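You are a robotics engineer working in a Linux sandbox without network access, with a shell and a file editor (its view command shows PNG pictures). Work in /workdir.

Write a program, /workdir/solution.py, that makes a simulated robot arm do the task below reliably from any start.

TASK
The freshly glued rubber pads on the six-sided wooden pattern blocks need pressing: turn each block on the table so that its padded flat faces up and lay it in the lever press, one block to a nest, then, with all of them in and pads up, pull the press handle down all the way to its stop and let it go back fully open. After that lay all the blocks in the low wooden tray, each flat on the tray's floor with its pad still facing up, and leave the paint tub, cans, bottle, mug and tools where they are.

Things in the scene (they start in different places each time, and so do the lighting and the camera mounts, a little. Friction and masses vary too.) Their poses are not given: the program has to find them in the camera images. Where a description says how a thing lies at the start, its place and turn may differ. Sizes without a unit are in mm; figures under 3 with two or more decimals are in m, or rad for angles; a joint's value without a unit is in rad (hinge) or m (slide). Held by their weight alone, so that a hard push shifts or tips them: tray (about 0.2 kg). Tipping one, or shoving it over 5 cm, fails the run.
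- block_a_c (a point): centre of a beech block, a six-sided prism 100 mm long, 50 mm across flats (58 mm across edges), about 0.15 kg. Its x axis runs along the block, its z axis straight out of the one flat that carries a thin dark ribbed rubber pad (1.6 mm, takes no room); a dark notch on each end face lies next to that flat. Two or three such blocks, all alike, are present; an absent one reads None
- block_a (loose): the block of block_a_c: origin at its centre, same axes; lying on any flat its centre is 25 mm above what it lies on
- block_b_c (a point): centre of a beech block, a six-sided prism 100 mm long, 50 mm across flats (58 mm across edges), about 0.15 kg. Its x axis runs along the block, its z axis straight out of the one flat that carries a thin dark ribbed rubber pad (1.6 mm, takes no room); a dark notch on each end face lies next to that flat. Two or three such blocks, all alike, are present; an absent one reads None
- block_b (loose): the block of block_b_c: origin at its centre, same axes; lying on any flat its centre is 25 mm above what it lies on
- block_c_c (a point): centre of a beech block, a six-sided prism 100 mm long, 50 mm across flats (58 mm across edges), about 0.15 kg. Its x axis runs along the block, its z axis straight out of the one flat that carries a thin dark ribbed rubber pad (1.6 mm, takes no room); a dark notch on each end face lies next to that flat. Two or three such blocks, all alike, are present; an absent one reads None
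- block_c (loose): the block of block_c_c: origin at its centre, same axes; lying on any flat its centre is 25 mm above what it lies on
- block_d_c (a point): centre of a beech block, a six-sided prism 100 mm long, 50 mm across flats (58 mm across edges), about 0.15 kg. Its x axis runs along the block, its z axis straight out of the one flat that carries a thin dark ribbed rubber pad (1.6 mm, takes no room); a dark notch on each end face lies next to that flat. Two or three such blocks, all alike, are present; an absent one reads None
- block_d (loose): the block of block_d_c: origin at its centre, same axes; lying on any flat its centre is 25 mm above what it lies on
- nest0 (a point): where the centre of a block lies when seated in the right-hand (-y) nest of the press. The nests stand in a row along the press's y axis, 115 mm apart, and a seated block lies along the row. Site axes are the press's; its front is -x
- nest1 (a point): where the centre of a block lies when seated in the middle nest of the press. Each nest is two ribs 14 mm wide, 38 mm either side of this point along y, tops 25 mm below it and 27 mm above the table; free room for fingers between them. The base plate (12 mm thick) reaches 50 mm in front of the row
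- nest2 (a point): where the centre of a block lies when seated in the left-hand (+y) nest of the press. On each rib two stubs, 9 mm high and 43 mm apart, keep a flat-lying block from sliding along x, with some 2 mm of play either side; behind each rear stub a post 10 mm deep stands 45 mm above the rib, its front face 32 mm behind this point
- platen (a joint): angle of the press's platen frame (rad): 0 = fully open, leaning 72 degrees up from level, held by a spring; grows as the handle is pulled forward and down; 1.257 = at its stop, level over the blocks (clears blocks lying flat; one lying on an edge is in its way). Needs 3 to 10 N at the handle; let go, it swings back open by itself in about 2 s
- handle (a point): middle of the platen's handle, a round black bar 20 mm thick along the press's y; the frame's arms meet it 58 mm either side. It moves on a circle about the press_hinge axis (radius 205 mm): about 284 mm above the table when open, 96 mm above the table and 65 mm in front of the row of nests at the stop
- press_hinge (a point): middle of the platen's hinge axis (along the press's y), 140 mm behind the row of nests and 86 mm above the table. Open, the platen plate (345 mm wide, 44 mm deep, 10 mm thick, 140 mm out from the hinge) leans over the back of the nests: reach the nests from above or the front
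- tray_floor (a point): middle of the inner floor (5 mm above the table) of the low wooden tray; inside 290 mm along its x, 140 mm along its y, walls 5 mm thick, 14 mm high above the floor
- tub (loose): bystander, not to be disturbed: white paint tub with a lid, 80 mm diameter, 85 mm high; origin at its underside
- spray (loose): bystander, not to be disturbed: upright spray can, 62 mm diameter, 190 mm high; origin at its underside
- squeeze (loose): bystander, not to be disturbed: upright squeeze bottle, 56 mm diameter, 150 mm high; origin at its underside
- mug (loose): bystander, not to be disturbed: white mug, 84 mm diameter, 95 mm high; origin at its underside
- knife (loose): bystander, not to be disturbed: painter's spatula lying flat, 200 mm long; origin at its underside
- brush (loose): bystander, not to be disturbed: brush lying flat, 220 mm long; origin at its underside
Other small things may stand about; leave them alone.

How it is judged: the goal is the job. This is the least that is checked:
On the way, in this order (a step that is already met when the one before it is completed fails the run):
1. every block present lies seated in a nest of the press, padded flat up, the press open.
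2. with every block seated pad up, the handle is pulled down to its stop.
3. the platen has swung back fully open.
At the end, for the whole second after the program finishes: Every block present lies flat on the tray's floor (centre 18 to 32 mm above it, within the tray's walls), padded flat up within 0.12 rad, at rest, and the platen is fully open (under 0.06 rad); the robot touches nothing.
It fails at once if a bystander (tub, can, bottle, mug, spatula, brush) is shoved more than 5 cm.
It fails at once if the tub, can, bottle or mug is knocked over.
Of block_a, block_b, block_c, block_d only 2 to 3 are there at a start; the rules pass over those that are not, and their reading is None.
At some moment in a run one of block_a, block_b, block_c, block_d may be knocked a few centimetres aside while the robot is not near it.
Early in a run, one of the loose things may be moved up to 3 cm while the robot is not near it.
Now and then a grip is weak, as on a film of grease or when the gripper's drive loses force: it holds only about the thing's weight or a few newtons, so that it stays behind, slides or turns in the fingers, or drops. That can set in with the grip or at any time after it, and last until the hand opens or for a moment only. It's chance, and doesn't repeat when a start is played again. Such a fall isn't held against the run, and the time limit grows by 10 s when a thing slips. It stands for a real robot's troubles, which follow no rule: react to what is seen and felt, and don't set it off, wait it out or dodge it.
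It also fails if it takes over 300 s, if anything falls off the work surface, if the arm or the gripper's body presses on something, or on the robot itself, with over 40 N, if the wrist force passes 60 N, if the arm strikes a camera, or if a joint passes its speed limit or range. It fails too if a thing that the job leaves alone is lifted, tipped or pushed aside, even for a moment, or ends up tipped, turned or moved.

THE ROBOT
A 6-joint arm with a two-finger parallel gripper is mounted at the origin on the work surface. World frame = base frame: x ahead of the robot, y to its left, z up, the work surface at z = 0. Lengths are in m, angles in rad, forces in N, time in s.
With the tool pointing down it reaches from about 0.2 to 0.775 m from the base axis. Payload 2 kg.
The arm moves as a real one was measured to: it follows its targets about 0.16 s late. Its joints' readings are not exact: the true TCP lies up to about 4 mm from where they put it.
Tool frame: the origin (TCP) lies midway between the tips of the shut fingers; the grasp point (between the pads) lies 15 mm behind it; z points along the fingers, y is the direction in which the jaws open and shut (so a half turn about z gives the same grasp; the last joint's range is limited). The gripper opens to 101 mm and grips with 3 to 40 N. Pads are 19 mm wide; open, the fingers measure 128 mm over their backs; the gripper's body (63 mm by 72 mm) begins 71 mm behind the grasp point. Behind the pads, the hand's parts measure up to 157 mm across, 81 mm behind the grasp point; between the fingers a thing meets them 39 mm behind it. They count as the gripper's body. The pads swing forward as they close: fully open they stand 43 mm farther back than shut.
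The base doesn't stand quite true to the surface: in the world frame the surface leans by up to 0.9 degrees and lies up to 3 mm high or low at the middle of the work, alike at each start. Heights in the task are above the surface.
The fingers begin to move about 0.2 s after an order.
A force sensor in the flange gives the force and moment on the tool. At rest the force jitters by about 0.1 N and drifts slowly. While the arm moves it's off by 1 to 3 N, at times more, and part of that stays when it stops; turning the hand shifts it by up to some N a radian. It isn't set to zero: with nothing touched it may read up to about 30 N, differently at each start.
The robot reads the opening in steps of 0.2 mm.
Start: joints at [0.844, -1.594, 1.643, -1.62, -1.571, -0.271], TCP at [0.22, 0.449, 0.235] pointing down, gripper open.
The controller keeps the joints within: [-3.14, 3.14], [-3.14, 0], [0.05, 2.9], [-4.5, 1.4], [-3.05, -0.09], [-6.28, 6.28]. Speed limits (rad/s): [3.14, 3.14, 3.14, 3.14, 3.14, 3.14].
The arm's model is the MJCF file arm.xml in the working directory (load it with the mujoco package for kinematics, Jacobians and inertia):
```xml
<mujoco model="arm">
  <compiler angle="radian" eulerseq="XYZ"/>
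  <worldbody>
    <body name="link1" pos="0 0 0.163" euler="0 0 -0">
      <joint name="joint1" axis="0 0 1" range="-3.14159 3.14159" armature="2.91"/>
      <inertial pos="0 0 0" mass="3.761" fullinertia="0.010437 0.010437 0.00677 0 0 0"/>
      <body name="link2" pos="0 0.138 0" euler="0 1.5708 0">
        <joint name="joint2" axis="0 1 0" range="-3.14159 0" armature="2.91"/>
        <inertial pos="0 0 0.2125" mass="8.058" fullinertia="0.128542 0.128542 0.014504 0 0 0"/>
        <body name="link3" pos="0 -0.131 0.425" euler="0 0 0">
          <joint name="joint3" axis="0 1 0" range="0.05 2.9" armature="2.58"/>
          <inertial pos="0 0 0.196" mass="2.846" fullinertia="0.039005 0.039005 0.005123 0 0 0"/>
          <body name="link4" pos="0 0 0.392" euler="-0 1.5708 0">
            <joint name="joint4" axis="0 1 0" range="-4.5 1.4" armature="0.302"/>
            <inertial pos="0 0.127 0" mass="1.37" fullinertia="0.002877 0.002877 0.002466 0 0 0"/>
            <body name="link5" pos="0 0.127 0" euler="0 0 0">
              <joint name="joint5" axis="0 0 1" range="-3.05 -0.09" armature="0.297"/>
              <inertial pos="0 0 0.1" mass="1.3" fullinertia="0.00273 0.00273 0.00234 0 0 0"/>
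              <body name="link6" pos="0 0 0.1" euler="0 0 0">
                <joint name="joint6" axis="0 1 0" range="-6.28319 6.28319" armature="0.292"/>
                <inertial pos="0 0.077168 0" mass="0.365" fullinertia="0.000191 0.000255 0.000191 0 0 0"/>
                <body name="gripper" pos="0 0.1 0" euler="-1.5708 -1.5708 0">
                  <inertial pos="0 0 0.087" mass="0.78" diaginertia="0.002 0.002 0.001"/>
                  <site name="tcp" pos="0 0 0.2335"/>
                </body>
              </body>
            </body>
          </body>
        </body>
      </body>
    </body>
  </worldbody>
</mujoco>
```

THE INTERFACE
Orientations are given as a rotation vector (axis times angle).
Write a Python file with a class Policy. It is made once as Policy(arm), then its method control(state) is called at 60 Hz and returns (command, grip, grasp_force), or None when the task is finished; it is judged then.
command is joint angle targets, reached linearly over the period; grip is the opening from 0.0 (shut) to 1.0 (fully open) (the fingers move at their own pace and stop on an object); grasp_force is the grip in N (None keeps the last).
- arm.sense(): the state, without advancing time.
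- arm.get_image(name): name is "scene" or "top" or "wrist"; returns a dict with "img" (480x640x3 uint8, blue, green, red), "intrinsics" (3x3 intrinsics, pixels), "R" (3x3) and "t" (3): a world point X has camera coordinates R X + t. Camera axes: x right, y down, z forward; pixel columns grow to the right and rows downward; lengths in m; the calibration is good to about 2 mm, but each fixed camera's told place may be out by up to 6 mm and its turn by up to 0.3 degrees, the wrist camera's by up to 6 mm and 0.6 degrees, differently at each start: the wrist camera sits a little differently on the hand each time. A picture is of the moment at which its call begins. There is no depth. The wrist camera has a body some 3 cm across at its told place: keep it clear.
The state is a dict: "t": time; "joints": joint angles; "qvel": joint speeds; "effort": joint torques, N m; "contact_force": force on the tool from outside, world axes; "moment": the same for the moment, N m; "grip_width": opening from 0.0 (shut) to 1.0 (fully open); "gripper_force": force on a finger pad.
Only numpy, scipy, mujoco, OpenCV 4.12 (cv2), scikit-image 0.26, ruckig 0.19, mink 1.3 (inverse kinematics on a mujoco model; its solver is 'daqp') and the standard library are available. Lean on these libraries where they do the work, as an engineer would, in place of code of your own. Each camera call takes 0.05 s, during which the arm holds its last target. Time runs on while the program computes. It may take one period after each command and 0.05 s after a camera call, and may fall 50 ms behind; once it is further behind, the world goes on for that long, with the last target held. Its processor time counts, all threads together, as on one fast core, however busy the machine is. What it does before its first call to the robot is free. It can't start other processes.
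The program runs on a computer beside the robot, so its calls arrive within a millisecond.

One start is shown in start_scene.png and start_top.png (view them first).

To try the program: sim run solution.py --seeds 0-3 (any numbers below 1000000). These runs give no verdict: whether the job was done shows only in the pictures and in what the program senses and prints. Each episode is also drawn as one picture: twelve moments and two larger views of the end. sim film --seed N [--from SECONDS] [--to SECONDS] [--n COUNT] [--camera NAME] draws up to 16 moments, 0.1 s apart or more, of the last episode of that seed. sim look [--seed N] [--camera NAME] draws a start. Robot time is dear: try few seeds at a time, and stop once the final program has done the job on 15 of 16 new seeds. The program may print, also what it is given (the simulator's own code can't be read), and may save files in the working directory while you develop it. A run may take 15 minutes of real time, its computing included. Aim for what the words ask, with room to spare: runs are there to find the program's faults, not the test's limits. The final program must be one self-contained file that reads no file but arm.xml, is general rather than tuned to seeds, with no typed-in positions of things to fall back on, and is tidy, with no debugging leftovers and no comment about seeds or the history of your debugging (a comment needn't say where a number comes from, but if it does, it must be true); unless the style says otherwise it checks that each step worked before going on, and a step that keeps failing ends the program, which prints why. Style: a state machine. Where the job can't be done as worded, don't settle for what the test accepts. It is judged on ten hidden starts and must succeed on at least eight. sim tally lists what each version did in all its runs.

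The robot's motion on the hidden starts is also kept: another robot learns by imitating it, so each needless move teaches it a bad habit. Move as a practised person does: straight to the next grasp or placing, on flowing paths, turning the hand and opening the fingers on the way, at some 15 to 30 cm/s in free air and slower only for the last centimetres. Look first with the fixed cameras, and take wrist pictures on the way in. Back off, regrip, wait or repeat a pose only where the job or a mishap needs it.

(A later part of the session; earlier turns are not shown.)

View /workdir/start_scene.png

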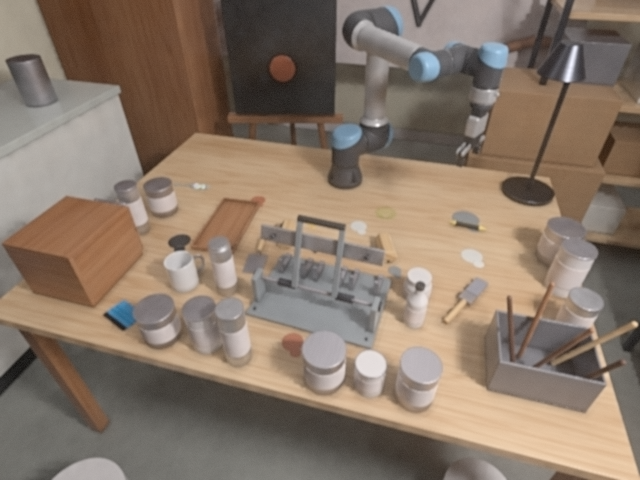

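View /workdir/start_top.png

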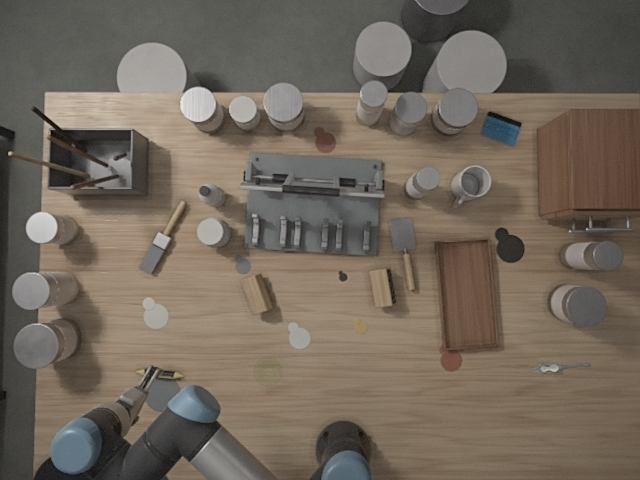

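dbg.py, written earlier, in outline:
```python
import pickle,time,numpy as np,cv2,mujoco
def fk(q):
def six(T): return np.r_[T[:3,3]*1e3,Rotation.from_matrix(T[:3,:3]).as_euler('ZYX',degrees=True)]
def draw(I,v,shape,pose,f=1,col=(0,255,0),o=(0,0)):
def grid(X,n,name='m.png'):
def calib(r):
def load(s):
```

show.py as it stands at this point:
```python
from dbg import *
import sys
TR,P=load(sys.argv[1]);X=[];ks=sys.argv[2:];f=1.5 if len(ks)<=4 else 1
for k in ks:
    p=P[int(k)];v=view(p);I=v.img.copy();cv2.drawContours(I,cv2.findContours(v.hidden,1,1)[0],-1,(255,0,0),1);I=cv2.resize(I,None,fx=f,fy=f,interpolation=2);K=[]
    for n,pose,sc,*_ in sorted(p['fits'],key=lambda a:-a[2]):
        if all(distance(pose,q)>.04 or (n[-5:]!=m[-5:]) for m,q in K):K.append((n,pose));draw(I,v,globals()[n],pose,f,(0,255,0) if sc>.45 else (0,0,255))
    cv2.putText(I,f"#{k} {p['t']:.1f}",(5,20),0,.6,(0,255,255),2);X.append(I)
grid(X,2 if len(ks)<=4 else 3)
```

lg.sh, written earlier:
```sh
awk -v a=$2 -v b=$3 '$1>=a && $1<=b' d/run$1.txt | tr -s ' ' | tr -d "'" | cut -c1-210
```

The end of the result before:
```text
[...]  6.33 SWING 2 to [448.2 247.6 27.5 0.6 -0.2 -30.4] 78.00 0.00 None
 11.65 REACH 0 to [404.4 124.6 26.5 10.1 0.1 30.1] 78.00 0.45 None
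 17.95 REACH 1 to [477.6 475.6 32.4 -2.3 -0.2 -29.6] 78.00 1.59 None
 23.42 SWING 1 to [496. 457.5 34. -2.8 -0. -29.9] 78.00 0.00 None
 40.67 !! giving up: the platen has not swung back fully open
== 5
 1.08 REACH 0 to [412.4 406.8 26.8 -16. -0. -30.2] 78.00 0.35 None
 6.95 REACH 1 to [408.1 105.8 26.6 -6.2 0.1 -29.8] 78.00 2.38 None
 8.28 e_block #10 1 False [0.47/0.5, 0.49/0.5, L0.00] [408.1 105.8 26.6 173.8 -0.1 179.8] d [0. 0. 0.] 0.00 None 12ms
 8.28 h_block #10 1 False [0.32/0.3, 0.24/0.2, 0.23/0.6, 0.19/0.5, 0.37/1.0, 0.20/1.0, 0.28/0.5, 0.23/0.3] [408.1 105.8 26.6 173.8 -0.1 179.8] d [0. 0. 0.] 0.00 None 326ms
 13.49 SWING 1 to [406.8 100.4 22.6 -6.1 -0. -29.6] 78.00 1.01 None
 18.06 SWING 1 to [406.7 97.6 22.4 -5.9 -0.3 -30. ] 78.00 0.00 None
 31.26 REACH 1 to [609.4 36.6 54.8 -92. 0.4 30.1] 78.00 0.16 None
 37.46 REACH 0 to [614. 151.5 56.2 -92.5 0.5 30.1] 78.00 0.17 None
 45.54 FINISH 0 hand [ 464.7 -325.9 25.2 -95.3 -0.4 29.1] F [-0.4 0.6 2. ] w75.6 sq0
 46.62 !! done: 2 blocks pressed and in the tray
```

```bash
cd /workdir; sh lg.sh 4 18 41 | cut -c1-170; sh lg.sh 2 56 64; grep -hE 'CARRY|RELEASE|PULL|platen' d/run[235].txt | sed 's/hand .*F/F/' | tr -s ' ' | tr '\n' ';'; python3 - <<'E'
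from dbg import *
TR,P=load(3);np.set_printoptions(precision=1)
print(TR[(TR[:,0]>19.5)&(TR[:,0]<25)][::7][:,[0,1,3,6,7,8,9,10,11]])
E
python3 show.py 2 54 57 59 60; cp m.png m0.png; python3 show.py 4 33 34 35 36
```

View /workdir/m0.png

View /workdir/m.png

```text
 20.05 e_block #21 1 True [0.60/1.0, 0.57/1.0] [495.8 481.8 33. 177.1 -0.1 60.2] d [2.2 6.9 0.6] -1.21 None 12ms
 21.17 e_block #22 1 True [0.52/0.9] [495.6 483.6 30.9 177.4 -0.1 60.2] d [-0.2 1.7 -2.2] -2.00 None 8ms
 21.57 GRASP 1 hand [495.4 481.8 35.7 -2.7 0.1 29.8] F [-0.4 0.2 -0. ] w78.1 sq0
 22.10 CARRY 1 hand [495.7 484.2 31.8 -2.6 0. 29.9] F [-0.3 1.9 5.6] w49.5 sq25
 22.10 SET_DOWN 1 hand [495.7 484.2 31.8 -2.6 0. 29.9] F [-0.3 1.9 5.6] w49.5 sq25 to [495.7 458.3 31.3 -2.6 -0. 30. ] 78.00 1.10 None
 22.98 RELEASE 1 hand [495.7 457.8 35.6 -2.6 -0. 30. ] F [-3.3 -5.7 10.7] w49.1 sq35
 23.33 e_block #25 1 True [0.66/0.6] [496. 457.5 34. 177.2 0. 59.9] d [ 0.5 -0.5 -1.2] -2.00 None 8ms
 23.42 SWING 1 hand [495.7 457.8 35.6 -2.6 -0. 30. ] F [-0.4 -0.4 1.6] w77.1 sq0 to [496. 457.5 34. -2.8 -0. -29.9] 78.00 0.00 None
 24.55 e_block #26 1 True [0.61/0.6] [496.4 457.5 34.9 176.9 -0. 59.7] d [ 0.4 -0. 0.9] -2.00 None 8ms
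 24.95 GRASP 1 hand [496.3 457.7 34.4 -3.1 0. -28.6] F [-0.3 0.1 -0.6] w78.1 sq0
 25.47 CARRY 1 hand [496.5 457.7 35.1 -3.1 -0. -29.6] F [-0.4 1. 1.5] w49.5 sq27
 28.03 re_held #29 1 True [0.69/0.5] [559.6 2. 124.4 106.2 -0.2 12. ] d [-0.2 -0.1 0. ] -2.00 None 4ms
 28.03 fixture #29 F True [0.60/0.3] [607.6 -19.4 1.5 -3.8 -1.1 0.5] d [ 0.3 0.6 -0.3] 12ms
 28.67 re_held #30 1 True [0.69/0.5] [ 580.7 -127.7 110. 87. -0.3 -0.6] d [ 0.1 0.1 -0.4] -2.00 None 8ms
 28.67 fixture #30 F True [0.53/0.3] [606.7 -19.3 0.2 -3.6 -1.1 0.5] d [-0.9 0.1 -1.3] 8ms
 28.67 SET_DOWN 1 hand [ 580.7 -127.8 110.6 -92.8 0.6 30.2] F [-0.2 -1. 0.8] w49.5 sq26 to [ 598.6 -134.6 51.8 -93.4 0.8 30.8] 78.00 1.14 nest
 29.43 RELEASE 1 hand [ 597.8 -134.5 52.7 -93.4 0.8 30.7] F [-7.9 1.7 11.3] w49.5 sq28
 29.78 e_block #31 1 True [0.69/0.6, 0.70/0.6] [ 598.1 -134.7 51.8 85.9 -0.2 -0.2] d [ 0.3 -0.3 -0.2] -2.00 nest 12ms
 29.87 REACH_HANDLE 1 hand [ 597.8 -134.5 52.7 -93.4 0.8 30.7] F [-0.6 -0.2 2.2] w77.3 sq0
 31.35 fixture #32 F True [0.54/0.3] [607.6 -19.1 1.1 -3.5 -1.1 0.6] d [0.9 0.2 0.9] 7ms
 31.35 platen #32 [0.42/0.5] [ 1.9 -0. 0.2]
 32.77 PULL hand [687.2 -26.8 281.4 -93.5 0.6 7.4] F [2.2 0.2 4.3] w18.8 sq22
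 36.82 LEAVE_HANDLE hand [684.1 -26.7 278.5 -93.4 0.6 8.2] F [-0.3 -3.8 2.2] w18.8 sq23
 37.47 platen #33 [0.33/0.5] None
 37.87 platen #34 [0.33/0.6] None
 38.27 platen #35 [0.33/0.6] None
 38.67 platen #36 [0.33/0.6] None
 39.07 platen #37 [0.33/0.6] None
 39.47 platen #38 [0.33/0.6] None
 39.87 platen #39 [0.34/0.6] None
 40.27 platen #40 [0.33/0.6] None
 40.67 !! giving up: the platen has not swung back fully open
 56.53 e_block #54 1 True [0.64/1.0] [611.2 147.4 55.7 86.6 -0.8 -0.4] d [-0.1 -0.3 0.7] -2.00 nest 8ms
 56.93 GRASP 1 hand [609.9 147.4 59.4 86.6 -0.6 -30.3] F [ 0.1 0. -0.1] w78.1 sq0
 57.45 CARRY 1 hand [611.3 147.4 55.9 86.6 -0.8 -30.4] F [-1.1 0.1 2. ] w49.5 sq26
 59.75 re_held #57 1 True [0.61/0.5] [ 418.8 -248.7 123.2 85.6 -0.2 -0. ] d [ 0.9 -0.5 -1.4] -2.00 None 8ms
 59.75 fixture #57 F True [0.66/0.4] [ 474.2 -383.1 -9.8 -4.7 -0.4 -2.2] d [0.7 0.5 0.4] 4ms
 60.48 re_held #58 1 True [0.70/0.5] [ 374.1 -373.5 92.6 85.6 -0.5 -0.3] d [ 0.4 0.2 -0.4] -2.00 None 8ms
 60.48 fixture #58 F True [0.62/0.6] [ 474.9 -383.1 -9.2 -4.8 -0.5 -2.1] d [0.7 0. 0.6] 8ms
 60.48 SET_DOWN 1 hand [ 372.7 -373.1 94.5 85.4 -0. -30.1] F [-0. 0.7 -0.3] w49.1 sq36 to [ 393.7 -376.2 22.4 85. 0.3 -30. ] 78.00 0.59 tray
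 61.05 RELEASE 1 hand [ 392.4 -376. 30.4 85. 0.3 -30. ] F [-4.6 0. 5.5] w49.1 sq36
 61.40 e_block #59 1 True [0.69/0.6, 0.72/0.6] [ 391.7 -375.6 24.4 86.9 -0.4 -0.3] d [-2. 0.7 -4. ] -2.00 tray 12ms
 61.47 e_block #59 2 False [0.30/0.8, 0.30/0.8] [ 472.4 -383.8 25.3 85. -0.5 -0.3] d [0. 0. 0.] -2.00 tray 12ms
 61.47 h_block #59 2 True [0.58/1.0, 0.39/1.0, 0.39/1.0, 0.46/0.9, 0.62/0.8, L0.46, 0.62/0.8, L0.46] [ 445.5 -358.8 15.2 86.2 0.3 -23.2] d [-26.9 25.1 -10.1] -0.20 None 531ms
 61.92 REACH 2 hand [ 392.4 -376. 30.3 85. 0.3 -30. ] F [-0.3 0. 1.9] w78.1 sq0 to [ 445.5 -358.8 15.2 86.2 0.3 6.8] 78.00 2.10 None
 62.88 e_block #60 2 True [0.61/0.8, 0.69/0.9, 0.50/0.9, 0.39/0.9] [ 451.4 -359.5 23.6 86.7 -0.4 -0.1] d [ 5.9 -0.8 8.4] -2.00 tray 24ms
 62.96 FINISH 2 hand [ 389.2 -360.6 123. 85.4 0. -21.1] F [2.1 1.5 0.7] w78.1 sq0
 63.61 e_block #61 2 True [0.72/1.0] [ 451.2 -360.9 23.1 87.2 -0.3 -0.2] d [-0.2 -1.4 -0.5] -2.00 tray 8ms
 63.62 !! done: 3 blocks pressed and in the tray
 3.57 CARRY 1 F [-0.4 0.7 3.2] w49.5 sq26; 5.65 RELEASE 1 F [-2.9 0.3 4.8] w49.5 sq26; 8.13 CARRY 1 F [-0.6 1.1 2.4] w49.5 sq26; 11.30 RELEASE 1 F [-4.9 -0.1 8.3] w49.5 sq27; 14.73 CARRY 0 F [-3.3 1.8 9.1] w49.5 sq23; 17.45 RELEASE 0 F [-5.9 -0.2 10.3] w49.5 sq26; 21.18 CARRY 2 F [-1.9 2.1 7.6] w49.5 sq23; 23.12 RELEASE 2 F [-3.1 0.1 6. ] w49.5 sq26; 25.60 CARRY 2 F [-1.3 1.2 5.7] w49.5 sq24; 27.55 RELEASE 2 F [-3.7 0.1 7.6] w49.5 sq26; 30.07 CARRY 2 F [-1.8 3.7 6.9] w49.5 sq23; 32.80 RELEASE 2 F [-7.7 1. 12.9] w49.5 sq27; 34.72 platen #36 ['0.40/0.6'] [ 4.1 -0.3 0.8]; 36.13 PULL F [ 2.4 -0.1 3.7] w18.8 sq22; 40.83 platen #37 ['0.32/0.5'] None; 41.23 platen #38 ['0.38/0.6'] [ 2.5 -0.2 0.7]; 43.87 CARRY 0 F [-0.8 0.2 2.1] w49.5 sq26; 46.95 RELEASE 0 F [-2.5 -0.7 6.6] w49.5 sq26; 50.37 CARRY 2 F [-0.7 -0.1 2.5] w49.5 sq26; 53.17 RELEASE 2 F [-1.4 -1. 5.1] w49.1 sq34; 57.45 CARRY 1 F [-1.1 0.1 2. ] w49.5 sq26; 61.05 RELEASE 1 F [-4.6 0. 5.5] w49.1 sq36; 3.57 CARRY 0 F [-0.3 0.6 3.8] w49.5 sq26;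 5.65 RELEASE 0 F [-4.8 -5.1 11.7] w49.5 sq27; 8.13 CARRY 0 F [-0.2 0.6 2.1] w49.5 sq26; 11.07 RELEASE 0 F [-1.8 -1.6 4.9] w49.5 sq26; 14.40 CARRY 1 F [-1.2 1.5 3.7] w49.5 sq25; 17.15 RELEASE 1 F [-2.6 -0.6 6.6] w49.5 sq26; 18.93 platen #21 ['0.45/0.5'] [2.8 0. 0.2]; 20.37 PULL F [1.7 0.1 4.3] w18.8 sq22; 25.03 platen #22 ['0.36/0.5'] [2. 0.2 0.8]; 27.70 CARRY 1 F [-1. 0. 1.9] w49.5 sq26; 30.93 RELEASE 1 F [-1.1 2.9 5.2] w49.5 sq26; 35.45 CARRY 0 F [-1. 0. 2.1] w49.5 sq26; 39.22 RELEASE 0 F [-0.7 -0.8 5. ] w49.5 sq26; 3.57 CARRY 0 F [-0.2 0.8 2.3] w49.5 sq26; 6.53 RELEASE 0 F [-4.9 -0.8 9.1] w49.5 sq27; 10.96 CARRY 1 F [-1.8 1.1 5.2] w49.7 sq23; 13.07 RELEASE 1 F [-2.5 -1.8 6.1] w49.5 sq26; 15.56 CARRY 1 F [-4. -5.6 9.9] w49.7 sq23; 17.64 RELEASE 1 F [-7.1 -2.8 15.6] w49.7 sq26; 20.12 CARRY 1 F [-1.7 1.7 3.4] w49.5 sq24; 22.89 RELEASE 1 F [-2.1 -1.1 5.1] w49.5 sq26; 24.68 platen #26 ['0.45/0.5'] [ 1.3 0.9 -0. ]; 26.11 PULL F [ 1.8 -0.1 4. ] w18.8 sq22; 30.86 platen #27 ['0.33/0.5'] None; 31.26 platen #28 ['0.36/0.6'] [2. 1.8 0.6]; 33.89 CARRY 1 F [-0.2 -0.1 2.7] w49.5 sq27; 37.04 RELEASE 1 F [-5. 2.3 9.7] w49.5 sq27; 41.46 CARRY 0 F [ 0.5 -0.2 2.5] w49.5 sq26; 45.12 RELEASE 0 F [ 0.9 -0.1 4.5] w49.7 sq15;[[ 19.5 682.6 304.9   7.8   0.1  -0.   -0.2  60.1   0. ]
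 [ 19.6 683.5 292.5   7.7  -0.    0.1  -0.3  60.1   0. ]
 [ 19.8 683.6 284.3   7.7  -0.4   0.   -0.   60.1   0. ]
 [ 19.9 683.7 281.6   7.8  -0.2   0.1  -0.1  60.1   0. ]
 [ 20.  683.7 281.    7.8  -0.3   0.5   0.1  57.    0. ]
 [ 20.1 683.7 280.8   7.8  -0.    0.1  -0.   42.3   0. ]
 [ 20.2 683.8 280.8   7.8   5.2   0.8   3.6  27.4   1.7]
 [ 20.3 684.2 281.5   7.9   1.4   0.4   4.2  18.8  22.1]
 [ 20.4 684.2 281.5   7.9   1.3  -0.1   3.9  18.8  22.1]
 [ 20.6 683.6 281.2   8.    2.7   0.5   4.5  18.8  22.1]
 [ 20.7 679.2 279.8   8.6   3.9   0.5   6.3  18.8  22.3]
 [ 20.8 667.3 275.1   9.9   6.    1.4   4.1  18.8  22.2]
 [ 20.9 649.6 266.5  11.9   6.1   2.2   6.4  18.8  22.6]
 [ 21.  630.7 254.7  14.2   3.6   2.6   8.7  18.8  23.3]
 [ 21.1 612.6 240.4  16.5   4.4   2.6   6.3  18.8  23.2]
 [ 21.3 596.2 224.   18.9   4.6   3.9   6.6  18.8  23.8]
 [ 21.4 581.7 205.7  21.2   2.8   3.8   7.8  18.8  24.2]
 [ 21.5 569.4 186.   23.5   3.2   5.3   9.3  18.8  24.9]
 [ 21.6 559.4 164.9  25.9   0.4   5.4   9.3  18.8  25.5]
 [ 21.7 551.8 142.8  28.2  -0.4   6.9  10.6  18.8  26.2]
 [ 21.9 546.9 122.2  30.3   2.5   6.3   9.8  18.8  26.4]
 [ 22.  544.2 107.9  31.7   5.5   6.3   7.1  18.8  25.5]
 [ 22.1 543.3 100.7  32.5   6.8   5.4   7.   18.8  25.2]
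 [ 22.2 542.9  96.7  33.    6.4   5.9   7.8  18.8  25.2]
 [ 22.3 542.8  93.5  33.3   4.7   5.8   8.4  18.8  25.2]
 [ 22.4 542.6  90.5  33.6   3.4   5.7   9.   18.8  25.3]
 [ 22.6 542.8  88.3  34.  -14.9   5.5  27.9  18.8  28.2]
 [ 22.7 542.9  89.1  34.  -11.8   3.1  16.2  18.8  26.9]
 [ 22.8 542.9  89.5  33.9  -8.4   2.   10.8  18.8  26.3]
 [ 22.9 542.9  89.6  33.9  -6.8   1.9   8.7  18.8  26.1]
 [ 23.  542.9  91.3  33.6  -1.7   1.2   4.9  18.8  25.5]
 [ 23.1 543.3  99.1  32.7  -2.8   1.4   2.4  18.8  25.3]
 [ 23.2 545.6 115.5  30.9  -7.1   1.5   0.8  18.8  25.7]
 [ 23.4 551.  137.8  28.6  -9.3   0.8   3.8  18.8  26.6]
 [ 23.5 559.7 161.9  26.2  -1.4   1.4   0.6  18.8  26.3]
 [ 23.6 570.7 184.9  23.6  -2.4  -0.5   0.6  18.8  25.8]
 [ 23.7 584.5 206.5  21.   -2.7  -0.9   0.2  18.8  25.3]
 [ 23.8 600.9 226.3  18.5  -1.6  -0.6   0.2  18.8  24.8]
 [ 23.9 619.6 243.9  15.9  -2.7  -1.5   1.   18.8  24.1]
 [ 24.1 640.4 258.9  13.4  -2.7  -1.4   1.9  18.8  24. ]
 [ 24.2 660.9 270.4  11.   -1.7  -2.1   2.1  18.8  23.6]
 [ 24.3 675.8 276.7   9.4  -0.7  -2.4   2.8  18.8  23.5]
 [ 24.4 682.6 279.    8.6   1.   -3.3  -0.9  18.8  23.1]
 [ 24.5 684.4 279.7   8.4   1.5  -3.6  -1.   18.8  23. ]
 [ 24.6 685.  280.    8.3   2.3  -0.2  -1.6  26.    1.2]
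 [ 24.8 685.  280.2   8.3  -0.4  -0.   -0.2  40.7   0. ]
 [ 24.9 684.9 280.4   8.3  -0.5   0.   -0.4  55.6   0. ]]
```

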